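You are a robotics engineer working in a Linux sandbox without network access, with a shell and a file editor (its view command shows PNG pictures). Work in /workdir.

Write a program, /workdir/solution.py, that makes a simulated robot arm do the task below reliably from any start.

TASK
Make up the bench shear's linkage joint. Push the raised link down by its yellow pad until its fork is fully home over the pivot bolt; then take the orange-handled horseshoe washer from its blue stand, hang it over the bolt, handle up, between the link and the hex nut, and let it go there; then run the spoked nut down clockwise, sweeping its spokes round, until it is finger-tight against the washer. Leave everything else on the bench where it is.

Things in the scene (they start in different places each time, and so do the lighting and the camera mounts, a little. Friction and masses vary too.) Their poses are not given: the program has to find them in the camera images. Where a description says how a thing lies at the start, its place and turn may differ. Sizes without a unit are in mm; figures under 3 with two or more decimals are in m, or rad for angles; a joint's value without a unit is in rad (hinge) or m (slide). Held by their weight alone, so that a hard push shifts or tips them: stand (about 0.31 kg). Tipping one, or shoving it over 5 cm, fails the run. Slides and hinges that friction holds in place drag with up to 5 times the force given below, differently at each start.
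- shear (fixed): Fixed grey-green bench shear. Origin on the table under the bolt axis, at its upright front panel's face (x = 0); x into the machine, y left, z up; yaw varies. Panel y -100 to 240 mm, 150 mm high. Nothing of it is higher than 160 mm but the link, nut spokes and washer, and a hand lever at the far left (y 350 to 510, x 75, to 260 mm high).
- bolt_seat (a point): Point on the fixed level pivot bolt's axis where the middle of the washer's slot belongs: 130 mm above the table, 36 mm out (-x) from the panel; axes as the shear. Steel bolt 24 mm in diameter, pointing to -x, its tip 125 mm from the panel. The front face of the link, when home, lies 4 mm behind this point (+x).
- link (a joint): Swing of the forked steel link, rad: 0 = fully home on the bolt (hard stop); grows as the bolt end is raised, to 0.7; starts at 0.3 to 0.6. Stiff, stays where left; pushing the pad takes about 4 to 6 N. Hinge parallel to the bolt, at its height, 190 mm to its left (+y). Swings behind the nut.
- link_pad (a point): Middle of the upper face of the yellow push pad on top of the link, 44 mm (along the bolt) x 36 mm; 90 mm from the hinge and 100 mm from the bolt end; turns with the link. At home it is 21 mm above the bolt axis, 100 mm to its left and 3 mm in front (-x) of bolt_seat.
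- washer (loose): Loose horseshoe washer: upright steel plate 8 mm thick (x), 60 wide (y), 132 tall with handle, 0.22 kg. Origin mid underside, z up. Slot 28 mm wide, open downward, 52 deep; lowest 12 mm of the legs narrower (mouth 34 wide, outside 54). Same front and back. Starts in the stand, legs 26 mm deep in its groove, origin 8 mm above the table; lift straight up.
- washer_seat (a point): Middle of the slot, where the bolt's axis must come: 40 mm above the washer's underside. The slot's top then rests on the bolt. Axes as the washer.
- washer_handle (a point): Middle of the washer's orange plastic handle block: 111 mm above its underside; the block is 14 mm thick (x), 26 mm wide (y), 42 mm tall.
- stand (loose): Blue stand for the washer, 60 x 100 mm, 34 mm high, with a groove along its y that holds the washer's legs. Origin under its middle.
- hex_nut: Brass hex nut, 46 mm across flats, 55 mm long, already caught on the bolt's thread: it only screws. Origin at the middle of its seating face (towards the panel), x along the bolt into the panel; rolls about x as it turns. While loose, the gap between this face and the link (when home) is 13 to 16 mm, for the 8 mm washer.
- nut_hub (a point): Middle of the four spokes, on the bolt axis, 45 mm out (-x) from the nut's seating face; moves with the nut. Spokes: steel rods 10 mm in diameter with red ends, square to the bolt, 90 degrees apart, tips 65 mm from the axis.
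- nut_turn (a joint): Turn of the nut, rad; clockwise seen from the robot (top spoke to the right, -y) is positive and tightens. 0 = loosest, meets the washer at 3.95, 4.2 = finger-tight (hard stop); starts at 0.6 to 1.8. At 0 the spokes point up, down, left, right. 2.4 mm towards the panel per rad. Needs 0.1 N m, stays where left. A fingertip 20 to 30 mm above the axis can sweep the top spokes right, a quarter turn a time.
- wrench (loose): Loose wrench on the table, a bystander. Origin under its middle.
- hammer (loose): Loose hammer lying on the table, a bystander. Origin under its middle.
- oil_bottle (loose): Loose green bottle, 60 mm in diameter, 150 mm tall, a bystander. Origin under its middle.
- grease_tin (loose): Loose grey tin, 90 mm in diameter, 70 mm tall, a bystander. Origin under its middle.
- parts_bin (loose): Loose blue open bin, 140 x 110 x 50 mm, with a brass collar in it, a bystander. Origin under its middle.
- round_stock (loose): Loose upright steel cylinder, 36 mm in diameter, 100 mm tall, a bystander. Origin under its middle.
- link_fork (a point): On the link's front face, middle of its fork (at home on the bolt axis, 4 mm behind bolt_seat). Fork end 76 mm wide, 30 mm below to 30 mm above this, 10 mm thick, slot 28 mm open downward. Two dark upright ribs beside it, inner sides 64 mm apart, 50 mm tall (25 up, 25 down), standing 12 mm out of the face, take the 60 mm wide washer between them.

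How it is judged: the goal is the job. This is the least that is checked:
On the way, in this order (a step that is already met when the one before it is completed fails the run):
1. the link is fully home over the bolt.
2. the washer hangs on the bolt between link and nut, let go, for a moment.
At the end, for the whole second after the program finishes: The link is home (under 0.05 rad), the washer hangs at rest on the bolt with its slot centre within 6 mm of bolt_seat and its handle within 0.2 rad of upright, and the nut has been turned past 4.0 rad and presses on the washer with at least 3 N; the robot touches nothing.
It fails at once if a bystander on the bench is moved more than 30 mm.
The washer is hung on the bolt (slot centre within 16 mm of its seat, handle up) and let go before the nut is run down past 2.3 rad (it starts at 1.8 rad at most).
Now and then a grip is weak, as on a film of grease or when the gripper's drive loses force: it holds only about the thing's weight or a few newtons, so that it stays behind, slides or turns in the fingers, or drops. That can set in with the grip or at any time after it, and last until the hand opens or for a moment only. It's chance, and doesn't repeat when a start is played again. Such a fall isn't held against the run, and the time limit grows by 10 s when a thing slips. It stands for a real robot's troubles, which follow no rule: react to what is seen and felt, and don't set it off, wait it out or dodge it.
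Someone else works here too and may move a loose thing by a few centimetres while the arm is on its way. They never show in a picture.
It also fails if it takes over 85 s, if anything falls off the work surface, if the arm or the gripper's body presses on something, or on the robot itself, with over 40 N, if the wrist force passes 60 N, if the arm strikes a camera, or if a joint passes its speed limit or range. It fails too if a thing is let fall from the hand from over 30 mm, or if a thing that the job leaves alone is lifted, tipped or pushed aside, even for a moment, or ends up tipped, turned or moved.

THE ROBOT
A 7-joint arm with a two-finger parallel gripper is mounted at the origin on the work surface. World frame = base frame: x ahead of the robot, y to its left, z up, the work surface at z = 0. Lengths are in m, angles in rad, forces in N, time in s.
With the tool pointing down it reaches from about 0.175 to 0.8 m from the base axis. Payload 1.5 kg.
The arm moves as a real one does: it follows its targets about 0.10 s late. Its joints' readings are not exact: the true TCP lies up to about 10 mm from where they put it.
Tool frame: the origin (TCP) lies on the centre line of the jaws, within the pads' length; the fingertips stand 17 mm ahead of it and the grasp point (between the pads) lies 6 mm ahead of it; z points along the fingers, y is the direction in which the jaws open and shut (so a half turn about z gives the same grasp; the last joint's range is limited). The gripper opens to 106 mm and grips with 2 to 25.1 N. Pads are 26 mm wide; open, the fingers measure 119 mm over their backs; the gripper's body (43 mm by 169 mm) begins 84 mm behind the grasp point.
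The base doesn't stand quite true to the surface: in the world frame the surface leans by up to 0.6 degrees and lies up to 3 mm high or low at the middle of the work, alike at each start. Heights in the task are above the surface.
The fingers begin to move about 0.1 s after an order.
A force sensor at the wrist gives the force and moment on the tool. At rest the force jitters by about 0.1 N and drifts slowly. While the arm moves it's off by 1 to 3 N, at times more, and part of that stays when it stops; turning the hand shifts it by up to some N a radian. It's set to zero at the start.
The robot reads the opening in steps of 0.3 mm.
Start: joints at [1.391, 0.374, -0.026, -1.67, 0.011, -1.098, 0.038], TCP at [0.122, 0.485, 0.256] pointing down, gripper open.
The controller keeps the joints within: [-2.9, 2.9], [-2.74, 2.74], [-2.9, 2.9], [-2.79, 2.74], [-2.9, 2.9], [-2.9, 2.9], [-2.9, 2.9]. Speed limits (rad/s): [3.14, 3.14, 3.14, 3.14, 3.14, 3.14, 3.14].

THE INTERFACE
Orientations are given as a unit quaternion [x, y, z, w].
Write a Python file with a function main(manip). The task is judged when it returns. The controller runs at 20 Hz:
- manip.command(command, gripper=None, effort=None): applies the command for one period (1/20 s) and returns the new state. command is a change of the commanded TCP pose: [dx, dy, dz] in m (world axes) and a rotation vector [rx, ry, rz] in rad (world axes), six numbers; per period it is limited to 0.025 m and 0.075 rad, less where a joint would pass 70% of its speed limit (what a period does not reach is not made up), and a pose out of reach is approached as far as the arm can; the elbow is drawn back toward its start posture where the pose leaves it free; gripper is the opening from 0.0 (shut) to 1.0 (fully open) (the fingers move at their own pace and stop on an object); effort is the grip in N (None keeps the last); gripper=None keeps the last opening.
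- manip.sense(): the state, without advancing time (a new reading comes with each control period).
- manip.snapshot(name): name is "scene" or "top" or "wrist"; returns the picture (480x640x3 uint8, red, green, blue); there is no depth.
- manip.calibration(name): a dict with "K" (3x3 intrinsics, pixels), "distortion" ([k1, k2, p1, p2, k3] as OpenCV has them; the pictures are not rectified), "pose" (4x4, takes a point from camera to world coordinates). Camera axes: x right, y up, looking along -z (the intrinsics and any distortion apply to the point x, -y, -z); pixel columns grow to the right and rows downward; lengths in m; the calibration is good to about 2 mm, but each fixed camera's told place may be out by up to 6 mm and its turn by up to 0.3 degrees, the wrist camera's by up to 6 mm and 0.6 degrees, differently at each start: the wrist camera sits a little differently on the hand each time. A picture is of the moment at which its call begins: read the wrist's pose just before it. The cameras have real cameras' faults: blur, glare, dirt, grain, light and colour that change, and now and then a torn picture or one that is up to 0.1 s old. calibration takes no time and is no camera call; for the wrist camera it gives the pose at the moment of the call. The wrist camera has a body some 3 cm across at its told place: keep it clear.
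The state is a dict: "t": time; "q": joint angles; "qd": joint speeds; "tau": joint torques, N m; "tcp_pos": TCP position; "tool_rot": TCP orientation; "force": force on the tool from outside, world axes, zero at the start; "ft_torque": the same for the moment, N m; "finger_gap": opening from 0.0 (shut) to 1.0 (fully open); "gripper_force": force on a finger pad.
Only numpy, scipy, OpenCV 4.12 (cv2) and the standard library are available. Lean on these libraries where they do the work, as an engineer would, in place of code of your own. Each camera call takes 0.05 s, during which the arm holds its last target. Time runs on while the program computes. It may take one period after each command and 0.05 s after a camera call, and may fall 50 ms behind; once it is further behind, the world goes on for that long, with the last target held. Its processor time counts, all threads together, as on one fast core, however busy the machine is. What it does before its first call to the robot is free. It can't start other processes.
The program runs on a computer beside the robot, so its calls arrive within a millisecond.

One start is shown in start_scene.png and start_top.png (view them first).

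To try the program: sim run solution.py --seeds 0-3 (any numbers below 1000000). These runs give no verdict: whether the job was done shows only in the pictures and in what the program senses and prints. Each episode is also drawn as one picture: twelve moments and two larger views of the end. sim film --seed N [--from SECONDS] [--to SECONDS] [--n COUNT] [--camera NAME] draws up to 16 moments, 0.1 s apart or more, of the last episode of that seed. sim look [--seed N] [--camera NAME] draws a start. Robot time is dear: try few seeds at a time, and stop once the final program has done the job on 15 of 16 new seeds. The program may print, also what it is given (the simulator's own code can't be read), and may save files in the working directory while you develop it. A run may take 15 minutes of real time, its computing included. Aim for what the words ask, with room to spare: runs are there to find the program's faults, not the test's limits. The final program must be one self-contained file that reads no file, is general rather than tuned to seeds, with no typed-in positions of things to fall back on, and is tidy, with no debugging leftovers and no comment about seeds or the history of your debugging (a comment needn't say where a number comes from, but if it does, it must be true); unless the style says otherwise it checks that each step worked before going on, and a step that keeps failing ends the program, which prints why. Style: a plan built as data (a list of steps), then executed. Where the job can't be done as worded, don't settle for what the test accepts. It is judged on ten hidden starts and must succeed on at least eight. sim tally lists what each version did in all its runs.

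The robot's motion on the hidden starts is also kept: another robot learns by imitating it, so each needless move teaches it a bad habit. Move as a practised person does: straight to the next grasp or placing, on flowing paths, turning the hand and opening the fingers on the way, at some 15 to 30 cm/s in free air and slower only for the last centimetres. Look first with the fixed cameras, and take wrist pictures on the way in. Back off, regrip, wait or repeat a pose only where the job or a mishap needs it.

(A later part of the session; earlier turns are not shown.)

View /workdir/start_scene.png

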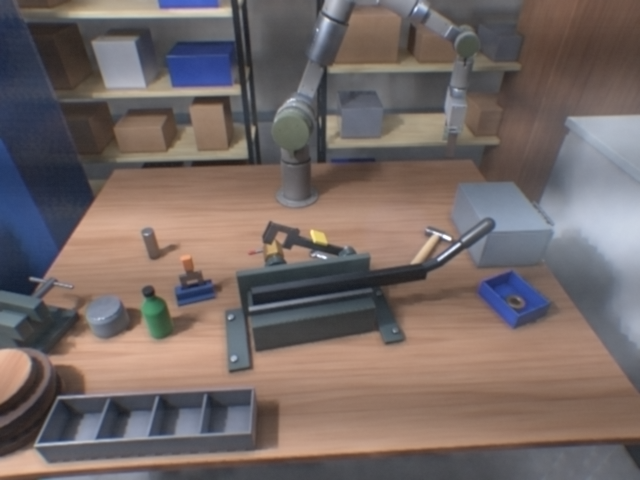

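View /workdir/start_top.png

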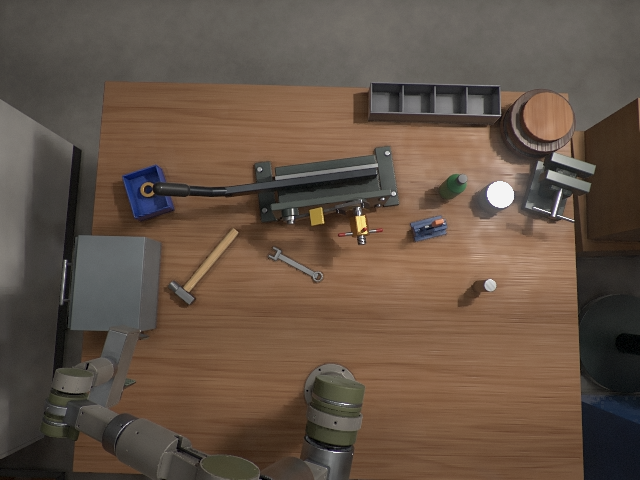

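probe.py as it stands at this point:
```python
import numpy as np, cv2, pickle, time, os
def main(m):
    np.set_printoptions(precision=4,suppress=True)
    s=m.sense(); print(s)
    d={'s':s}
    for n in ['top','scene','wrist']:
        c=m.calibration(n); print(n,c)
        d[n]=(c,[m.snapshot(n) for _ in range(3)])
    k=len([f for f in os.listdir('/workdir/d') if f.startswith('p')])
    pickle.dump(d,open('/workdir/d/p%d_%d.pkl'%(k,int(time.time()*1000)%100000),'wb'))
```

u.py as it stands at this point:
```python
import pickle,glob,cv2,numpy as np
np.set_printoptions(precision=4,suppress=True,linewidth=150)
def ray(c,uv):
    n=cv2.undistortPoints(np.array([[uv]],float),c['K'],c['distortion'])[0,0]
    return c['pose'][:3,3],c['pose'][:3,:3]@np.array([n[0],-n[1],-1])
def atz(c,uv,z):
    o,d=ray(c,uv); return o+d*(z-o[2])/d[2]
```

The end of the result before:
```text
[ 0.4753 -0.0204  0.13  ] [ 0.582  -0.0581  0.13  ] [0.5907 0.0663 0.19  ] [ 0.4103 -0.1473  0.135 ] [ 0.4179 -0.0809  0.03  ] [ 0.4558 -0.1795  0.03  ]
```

```bash
cd /workdir; cat > probe.py <<'E'
import numpy as np, cv2, pickle, time, os
from scipy.spatial.transform import Rotation as Ro
def down(yaw,tilt=0):
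    return Ro.from_euler('z',yaw)*Ro.from_matrix([[1,0,0],[0,-1,0],[0,0,-1]])*Ro.from_euler('y',tilt)
def main(m):
    np.set_printoptions(precision=4,suppress=True)
    s=m.sense(); P=s['tcp_pos'].copy(); R=Ro.from_quat(s['tool_rot'])
    out=[]
    def snap(n):
        s=m.sense(); c=m.calibration(n); out.append((n,s,c,m.snapshot(n)))
    def go(p,r,g,T):
        nonlocal P,R
        n=int(T*20); dp=np.array(p)-P; dr=(r*R.inv()).as_rotvec()
        u=np.linspace(0,1,n+1); u=u*u*(3-2*u)
        for d in np.diff(u): m.command(list(dp*d)+list(dr*d),g)
        for i in range(8): s=m.command([0]*6,g)
        P=np.array(p);R=r
        print(len(out),P,s['tcp_pos'],s['force'],s['q'],s['finger_gap']); snap('wrist')
    snap('top');snap('scene');snap('wrist')
    y=np.radians(-19.4); O=np.array([.593,-.062,0]); S=Ro.from_euler('z',y)
    W=lambda *p:O+S.apply(p)
    h=y+np.pi/2
    go(W(-.1,.16,.32),down(h),1,3)
    go(W(-.04,.12,.27),down(h),0,1)
    go(W(-.04,.0,.29),down(h),.3,1.5)
    go(W(-.09,.0,.24),down(h),.5,1)
    go(W(-.2,.03,.22),down(y+np.pi,-.5),.5,3)
    snap('top');snap('scene')
    go([.41,-.147,.25],down(np.radians(-69+180)),.5,2.5)
    go([.41,-.147,.175],down(np.radians(-69+180)),.5,1)
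    go([.35,-.17,.19],down(np.radians(-69+270),-.3),.5,2.5)
    pickle.dump(out,open('/workdir/d/survey.pkl','wb'))
E
sim run probe.py --seeds 0; python3 -c "
from u import *
o=pickle.load(open('d/survey.pkl','rb'))
w=[x[3][...,::-1] for x in o if x[0]=='wrist']
cv2.imwrite('z.png',np.vstack([np.hstack(w[i:i+3]) for i in (0,3,6)]))"
```

View /workdir/z.png

```text
seed 0: stopped at 9.66 s: the force at the wrist passed 60 N (9.66 s)
  peaks (forces smoothed over 0.04 s; joint_speed as a share of its limit): {'wrist_N': 60.09, 'joint_speed': 0.19}
  printed:
    3 [0.5518 0.1221 0.32  ] [0.5533 0.1223 0.3205] [-0.1391  0.0219 -0.0732] [ 0.3173  0.4732 -0.0903 -1.3378  0.0416 -1.3301 -1.0055] 0.9997357992073976
    4 [0.5951 0.0645 0.27  ] [0.5969 0.0646 0.2705] [-0.1379  0.0862 -0.1636] [ 0.1616  0.558  -0.0225 -1.33    0.0119 -1.2503 -1.0938] 0.0056803170409511225
    5 [ 0.5553 -0.0487  0.29  ] [ 0.5564 -0.0487  0.2901] [-0.114   0.4333 -0.0619] [-0.0326  0.4575 -0.018  -1.4387  0.0085 -1.2435 -1.2838] 0.30105680317040945
    6 [ 0.5081 -0.0321  0.24  ] [ 0.529  -0.0493  0.2521] [ 20.6647 -15.9287   8.5625] [ 0.001   0.4053 -0.0478 -1.6398 -0.0073 -1.0316 -1.2537] 0.5822324966974901
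seed 0 drawn, picture: /workdir/pics/film_3_0.png
1 run
Traceback (most recent call last):
  File "<string>", line 3, in <module>
    o=pickle.load(open('d/survey.pkl','rb'))
                  ~~~~^^^^^^^^^^^^^^^^^^^^^
FileNotFoundError: [Errno 2] No such file or directory: 'd/survey.pkl'
```

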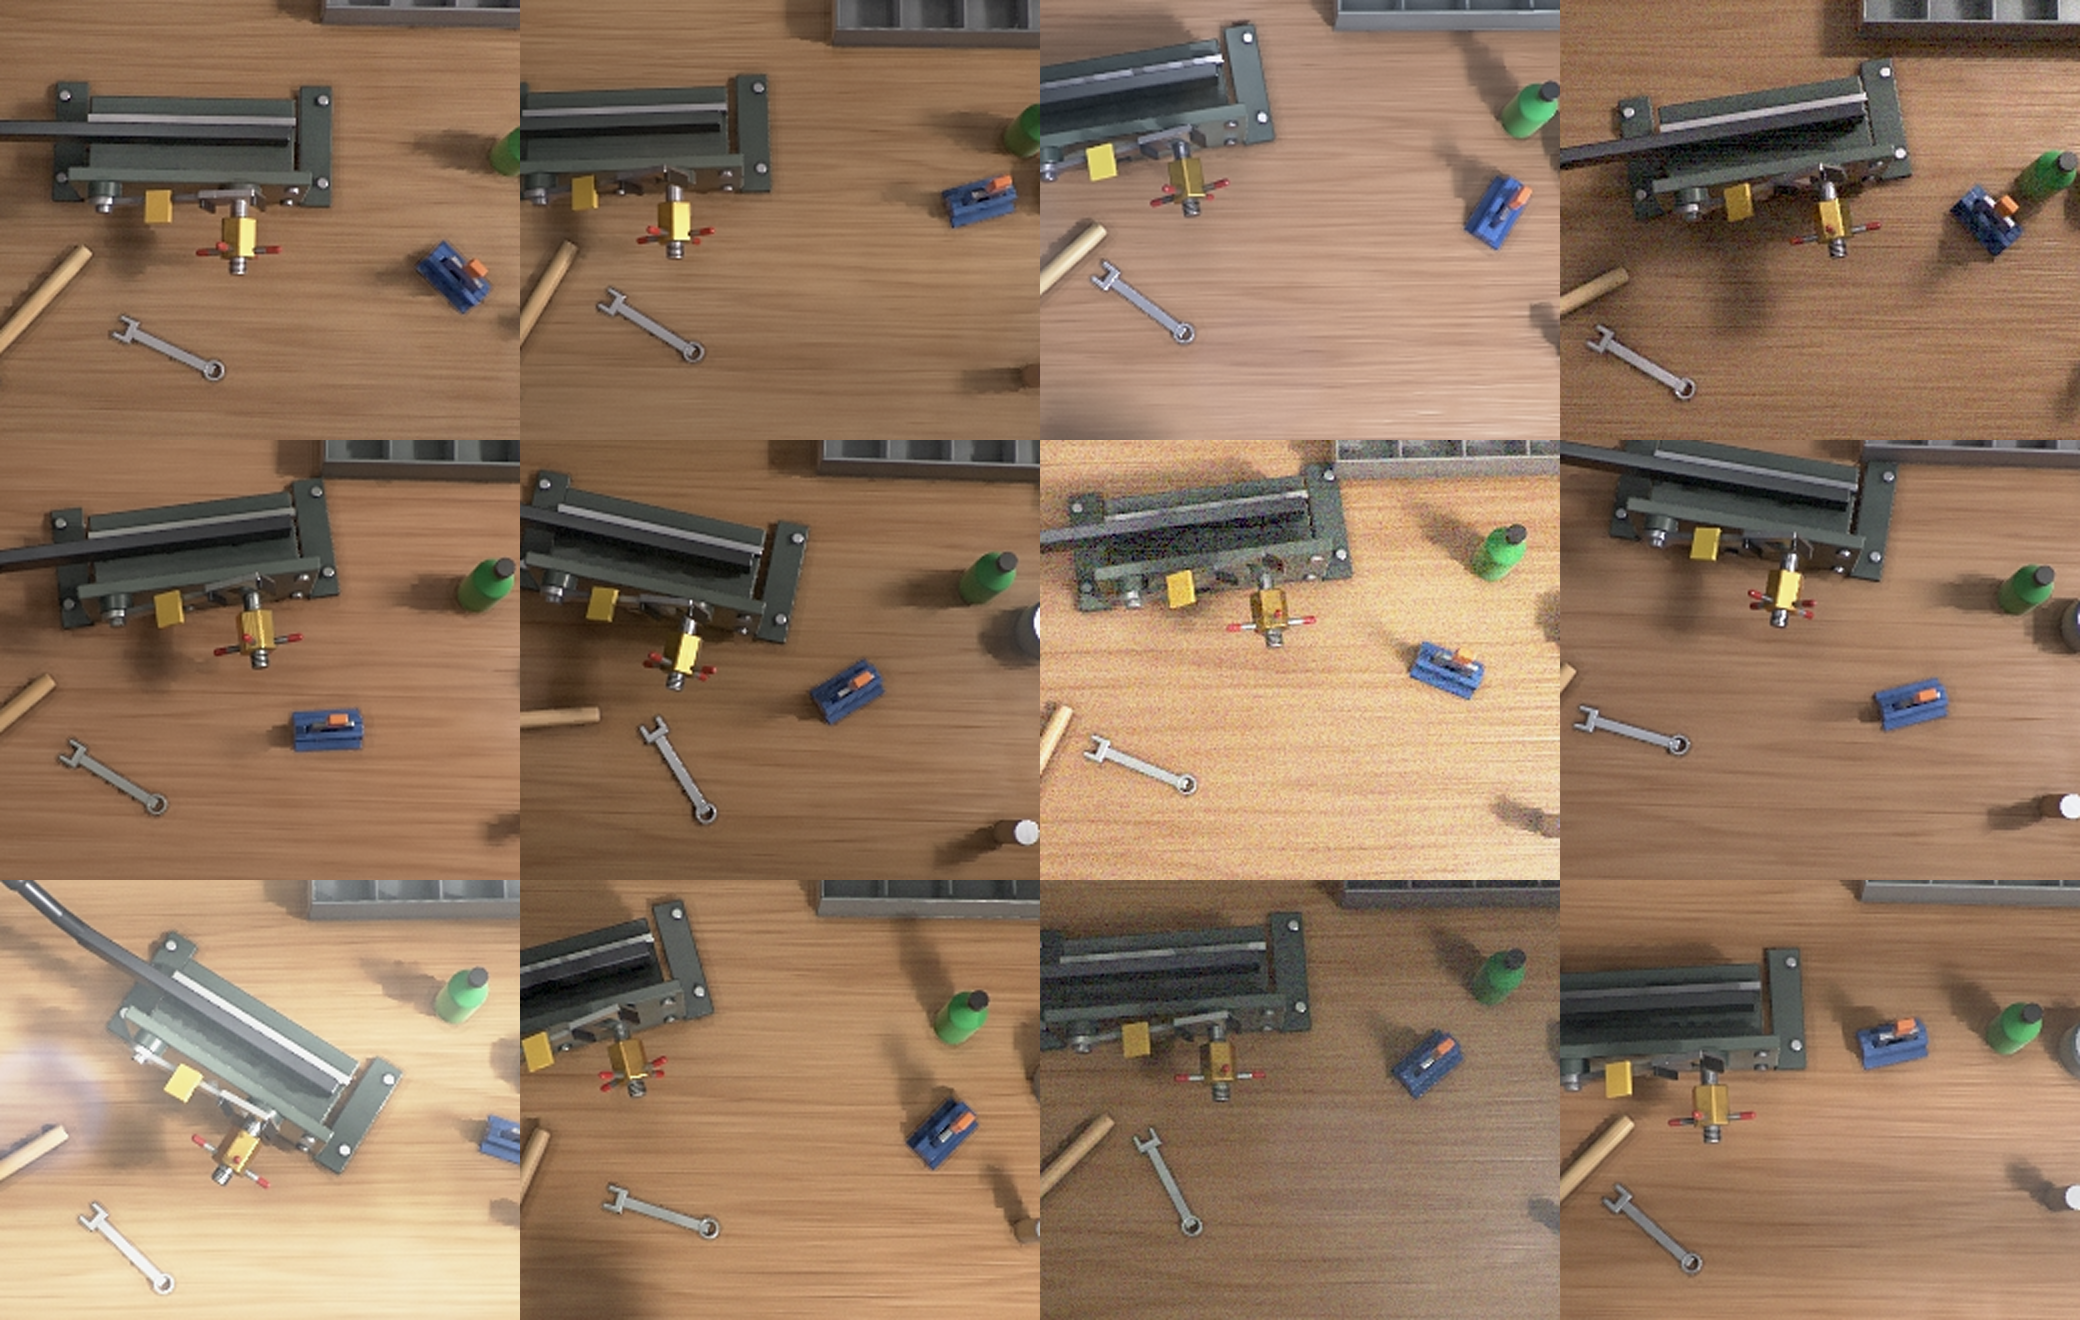

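```bash
cd /workdir; python3 - <<'E'
s=open('probe.py').read()
a=s.index("    go(W(-.1,.16")
s=s[:a]+'''    go(W(-.1,.16,.32),down(h),1,3)
    go(W(-.039,.125,.27),down(h),0,1)
    go(W(-.039,.125,.225),down(h),0,1)
    for i in range(90):
        d=S.apply([0,-.0003,-.001]); s=m.command(list(d)+[0]*3); P=P+d
        if i%3==0: print(S.inv().apply(P-O),S.inv().apply(s['tcp_pos']-O),S.inv().apply(s['force']))
        if s['force'][2]>32: break
    snap('wrist')
    go(W(-.039,.1,.25),down(h),0,1)
    go(W(-.04,.0,.31),down(h),.3,1.5)
    go(W(-.04,.0,.24),down(h),.5,1)
    go(W(-.2,.03,.24),down(y+np.pi,-.5),.5,3)
    snap('top');snap('scene')
    go([.41,-.147,.25],down(np.radians(-69+180)),.5,2.5)
    go([.41,-.147,.175],down(np.radians(-69+180)),.5,1)
    go([.35,-.17,.19],down(np.radians(-69+270),-.3),.5,2.5)
'''
s=s.replace("out.append((n,s,c,m.snapshot(n)))","out.append((n,s,c,m.snapshot(n))); pickle.dump(out,open('/workdir/d/survey.pkl','wb'))")
open('probe.py','w').write(s)
E
sim run probe.py --seeds 0; python3 -c "
from u import *
o=pickle.load(open('d/survey.pkl','rb'))
w=[x[3][...,::-1] for x in o if x[0]=='wrist']
cv2.imwrite('z.png',np.vstack([np.hstack(w[i:i+3]) for i in (0,3,6,9)]))"
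```

View /workdir/z.png

```text
seed 0: ran (27.05 s)
  peaks (forces smoothed over 0.04 s; joint_speed as a share of its limit): {'wrist_N': 39.97, 'joint_speed': 0.7}
  printed:
    3 [0.5518 0.1221 0.32  ] [0.5533 0.1223 0.3205] [-0.1391  0.0219 -0.0732] [ 0.3173  0.4732 -0.0903 -1.3378  0.0416 -1.3301 -1.0055] 0.9997357992073976
    4 [0.5977 0.0689 0.27  ] [0.5996 0.069  0.2706] [-0.1392  0.087  -0.1552] [ 0.1662  0.5637 -0.0193 -1.3199  0.0102 -1.2546 -1.0859] 0.0056803170409511225
    5 [0.5977 0.0689 0.225 ] [0.5988 0.0686 0.2245] [ 0.0906  0.3112 -0.2622] [ 0.1472  0.5927  0.0113 -1.3985 -0.0076 -1.1494 -1.0721] 0.0056803170409511225
    [-0.039   0.1247  0.224 ] [-0.0379  0.1251  0.2247] [-0.0422  0.0403 -0.1126]
    [-0.039   0.1238  0.221 ] [-0.0379  0.1245  0.2231] [ 0.2706  0.4771 -0.0918]
    [-0.039   0.1229  0.218 ] [-0.0377  0.1236  0.221 ] [0.2502 0.296  0.1682]
    [-0.039  0.122  0.215] [-0.0379  0.1227  0.2174] [-0.2482  0.3196 -0.0449]
    [-0.039   0.1211  0.212 ] [-0.0378  0.1218  0.2143] [-0.5499  0.5814  3.2088]
    [-0.039   0.1202  0.209 ] [-0.0378  0.1215  0.2137] [-2.5783  0.2214  8.3589]
    [-0.039   0.1193  0.206 ] [-0.0378  0.1191  0.2108] [-2.8277 -0.9876  9.1115]
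    [-0.039   0.1184  0.203 ] [-0.0378  0.1168  0.2079] [-3.0668 -1.8704  9.3981]
    [-0.039   0.1175  0.2   ] [-0.0377  0.1147  0.2049] [-3.514  -2.7781  9.6363]
    [-0.039   0.1166  0.197 ] [-0.0375  0.1132  0.2018] [-2.7772 -2.0918  9.3174]
    [-0.039   0.1157  0.194 ] [-0.0373  0.1118  0.1989] [-2.9243 -3.3108  9.3227]
    [-0.039   0.1148  0.191 ] [-0.0373  0.11    0.1958] [-3.0983 -4.4244  9.5802]
    [-0.039   0.1139  0.188 ] [-0.0369  0.1094  0.1927] [-2.6206 -4.738   9.7392]
    [-0.039  0.113  0.185] [-0.037   0.1078  0.1897] [-2.3245 -4.4535  8.9408]
    [-0.039   0.1121  0.182 ] [-0.037   0.1063  0.1866] [-2.3094 -5.5939  8.4499]
    [-0.039   0.1112  0.179 ] [-0.037   0.1049  0.1834] [-2.2664 -5.315   8.4157]
    [-0.039   0.1103  0.176 ] [-0.0371  0.1037  0.1803] [-2.9744 -6.0792  8.2177]
    [-0.039   0.1094  0.173 ] [-0.0371  0.1026  0.1772] [-2.7233 -6.0749  7.9202]
    [-0.039   0.1085  0.17  ] [-0.0372  0.1015  0.174 ] [-2.4383 -6.0437  7.9739]
    [-0.039   0.1076  0.167 ] [-0.0372  0.1006  0.1709] [-2.3198 -6.0221  7.5921]
    [-0.039   0.1067  0.164 ] [-0.0373  0.0997  0.1679] [-2.1948 -6.082   7.5052]
    [-0.039   0.1058  0.161 ] [-0.0371  0.0998  0.1674] [-5.4707 -5.5691 17.5102]
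    [-0.039   0.1049  0.158 ] [-0.0371  0.0998  0.1674] [-8.504  -5.3684 27.4319]
    7 [0.5894 0.0453 0.25  ] [0.5903 0.0451 0.2497] [-0.2995 -0.1377 -0.332 ] [ 0.0861  0.5416  0.049  -1.4099 -0.0277 -1.1896 -1.0938] 0.0056803170409511225
    8 [ 0.5553 -0.0487  0.31  ] [ 0.5564 -0.0487  0.3101] [ 0.1097 -0.1147  0.0454] [-0.0629  0.4344  0.0273 -1.4146 -0.0114 -1.2907 -1.2669] 0.30105680317040945
    9 [ 0.5553 -0.0487  0.24  ] [ 0.5564 -0.0489  0.2402] [ 0.0191 -0.1944 -0.1627] [-0.0573  0.4895  0.0188 -1.528  -0.0101 -1.1219 -1.2683] 0.4998678996036988
    10 [0.4143 0.0327 0.24  ] [0.4149 0.0322 0.2399] [-2.4111 -1.7015 -1.1453] [ 0.482   0.0708 -0.17   -2.3265 -0.7203 -0.4356 -1.8757] 0.4998678996036988
    13 [ 0.41  -0.147  0.25 ] [ 0.4119 -0.1472  0.2505] [-1.6477  0.4183 -0.0813] [-0.1246  0.3032 -0.2063 -1.8076  0.0735 -1.0357 -2.2963] 0.4998678996036988
    14 [ 0.41  -0.147  0.175] [ 0.4111 -0.1471  0.1748] [-1.3161  0.0963 -0.1939] [-0.1706  0.3932 -0.1536 -1.9203  0.0818 -0.8332 -2.3045] 0.4998678996036988
    15 [ 0.35 -0.17  0.19] [ 0.3891 -0.1571  0.1879] [-2.668  -2.0954 -0.3134] [-2.0903  0.1958  2.1893 -2.4576 -0.222  -0.5681 -2.769 ] 0.4998678996036988
seed 0 drawn, picture: /workdir/pics/film_4_0.png
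1 run
```

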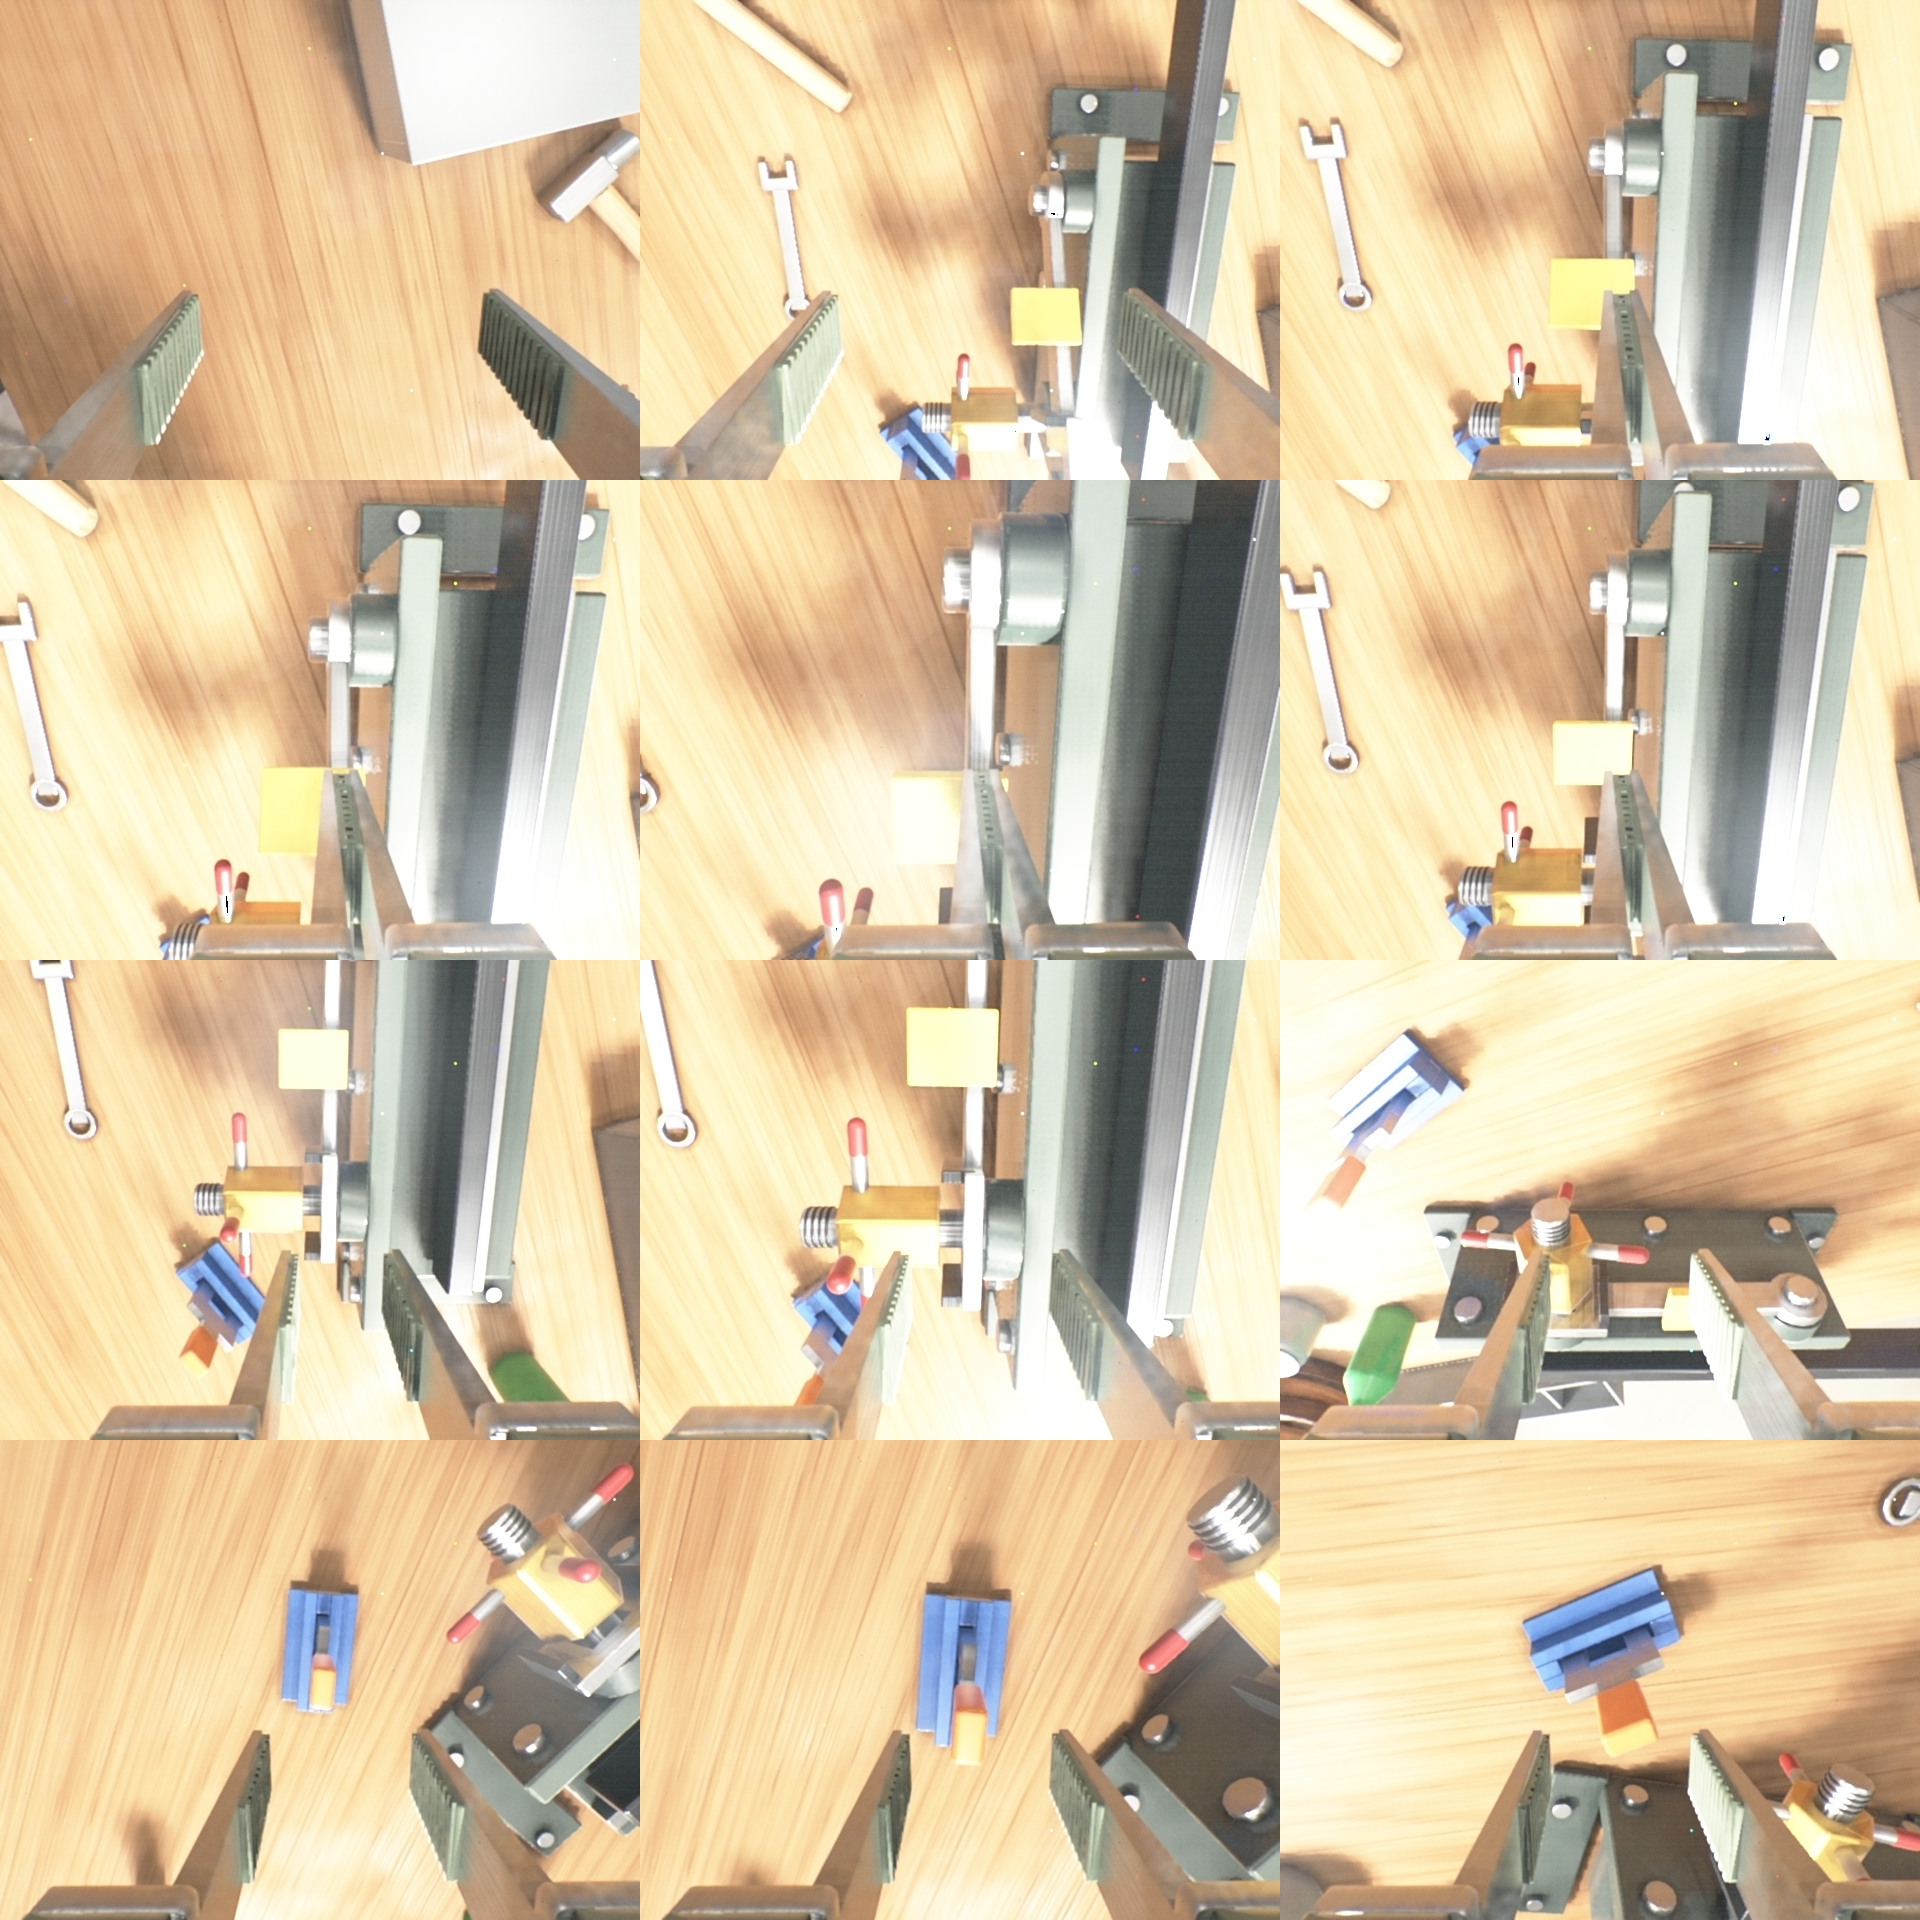

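```bash
cd /workdir; python3 -c "
from u import *
o=pickle.load(open('d/survey.pkl','rb'))
w=[x[3][...,::-1] for x in o if x[0]=='wrist']
f=lambda i,x,y,W,H,s:cv2.resize(w[i][y:y+H,x:x+W],None,fx=s,fy=s,interpolation=cv2.INTER_CUBIC)
cv2.imwrite('z.png',np.vstack([np.hstack([f(7,140,130,300,300,3),f(8,130,190,450,225,4)[:,:900]]),np.hstack([f(10,230,130,225,225,4),f(11,210,110,225,225,4)])]))
cv2.imwrite('z2.png',np.vstack([f(0,0,270,640,210,3),f(10,0,270,640,210,3),f(3,0,270,640,210,3)]))
"
```

View /workdir/z.png

View /workdir/z2.png

View /workdir/pics/film_4_0.png

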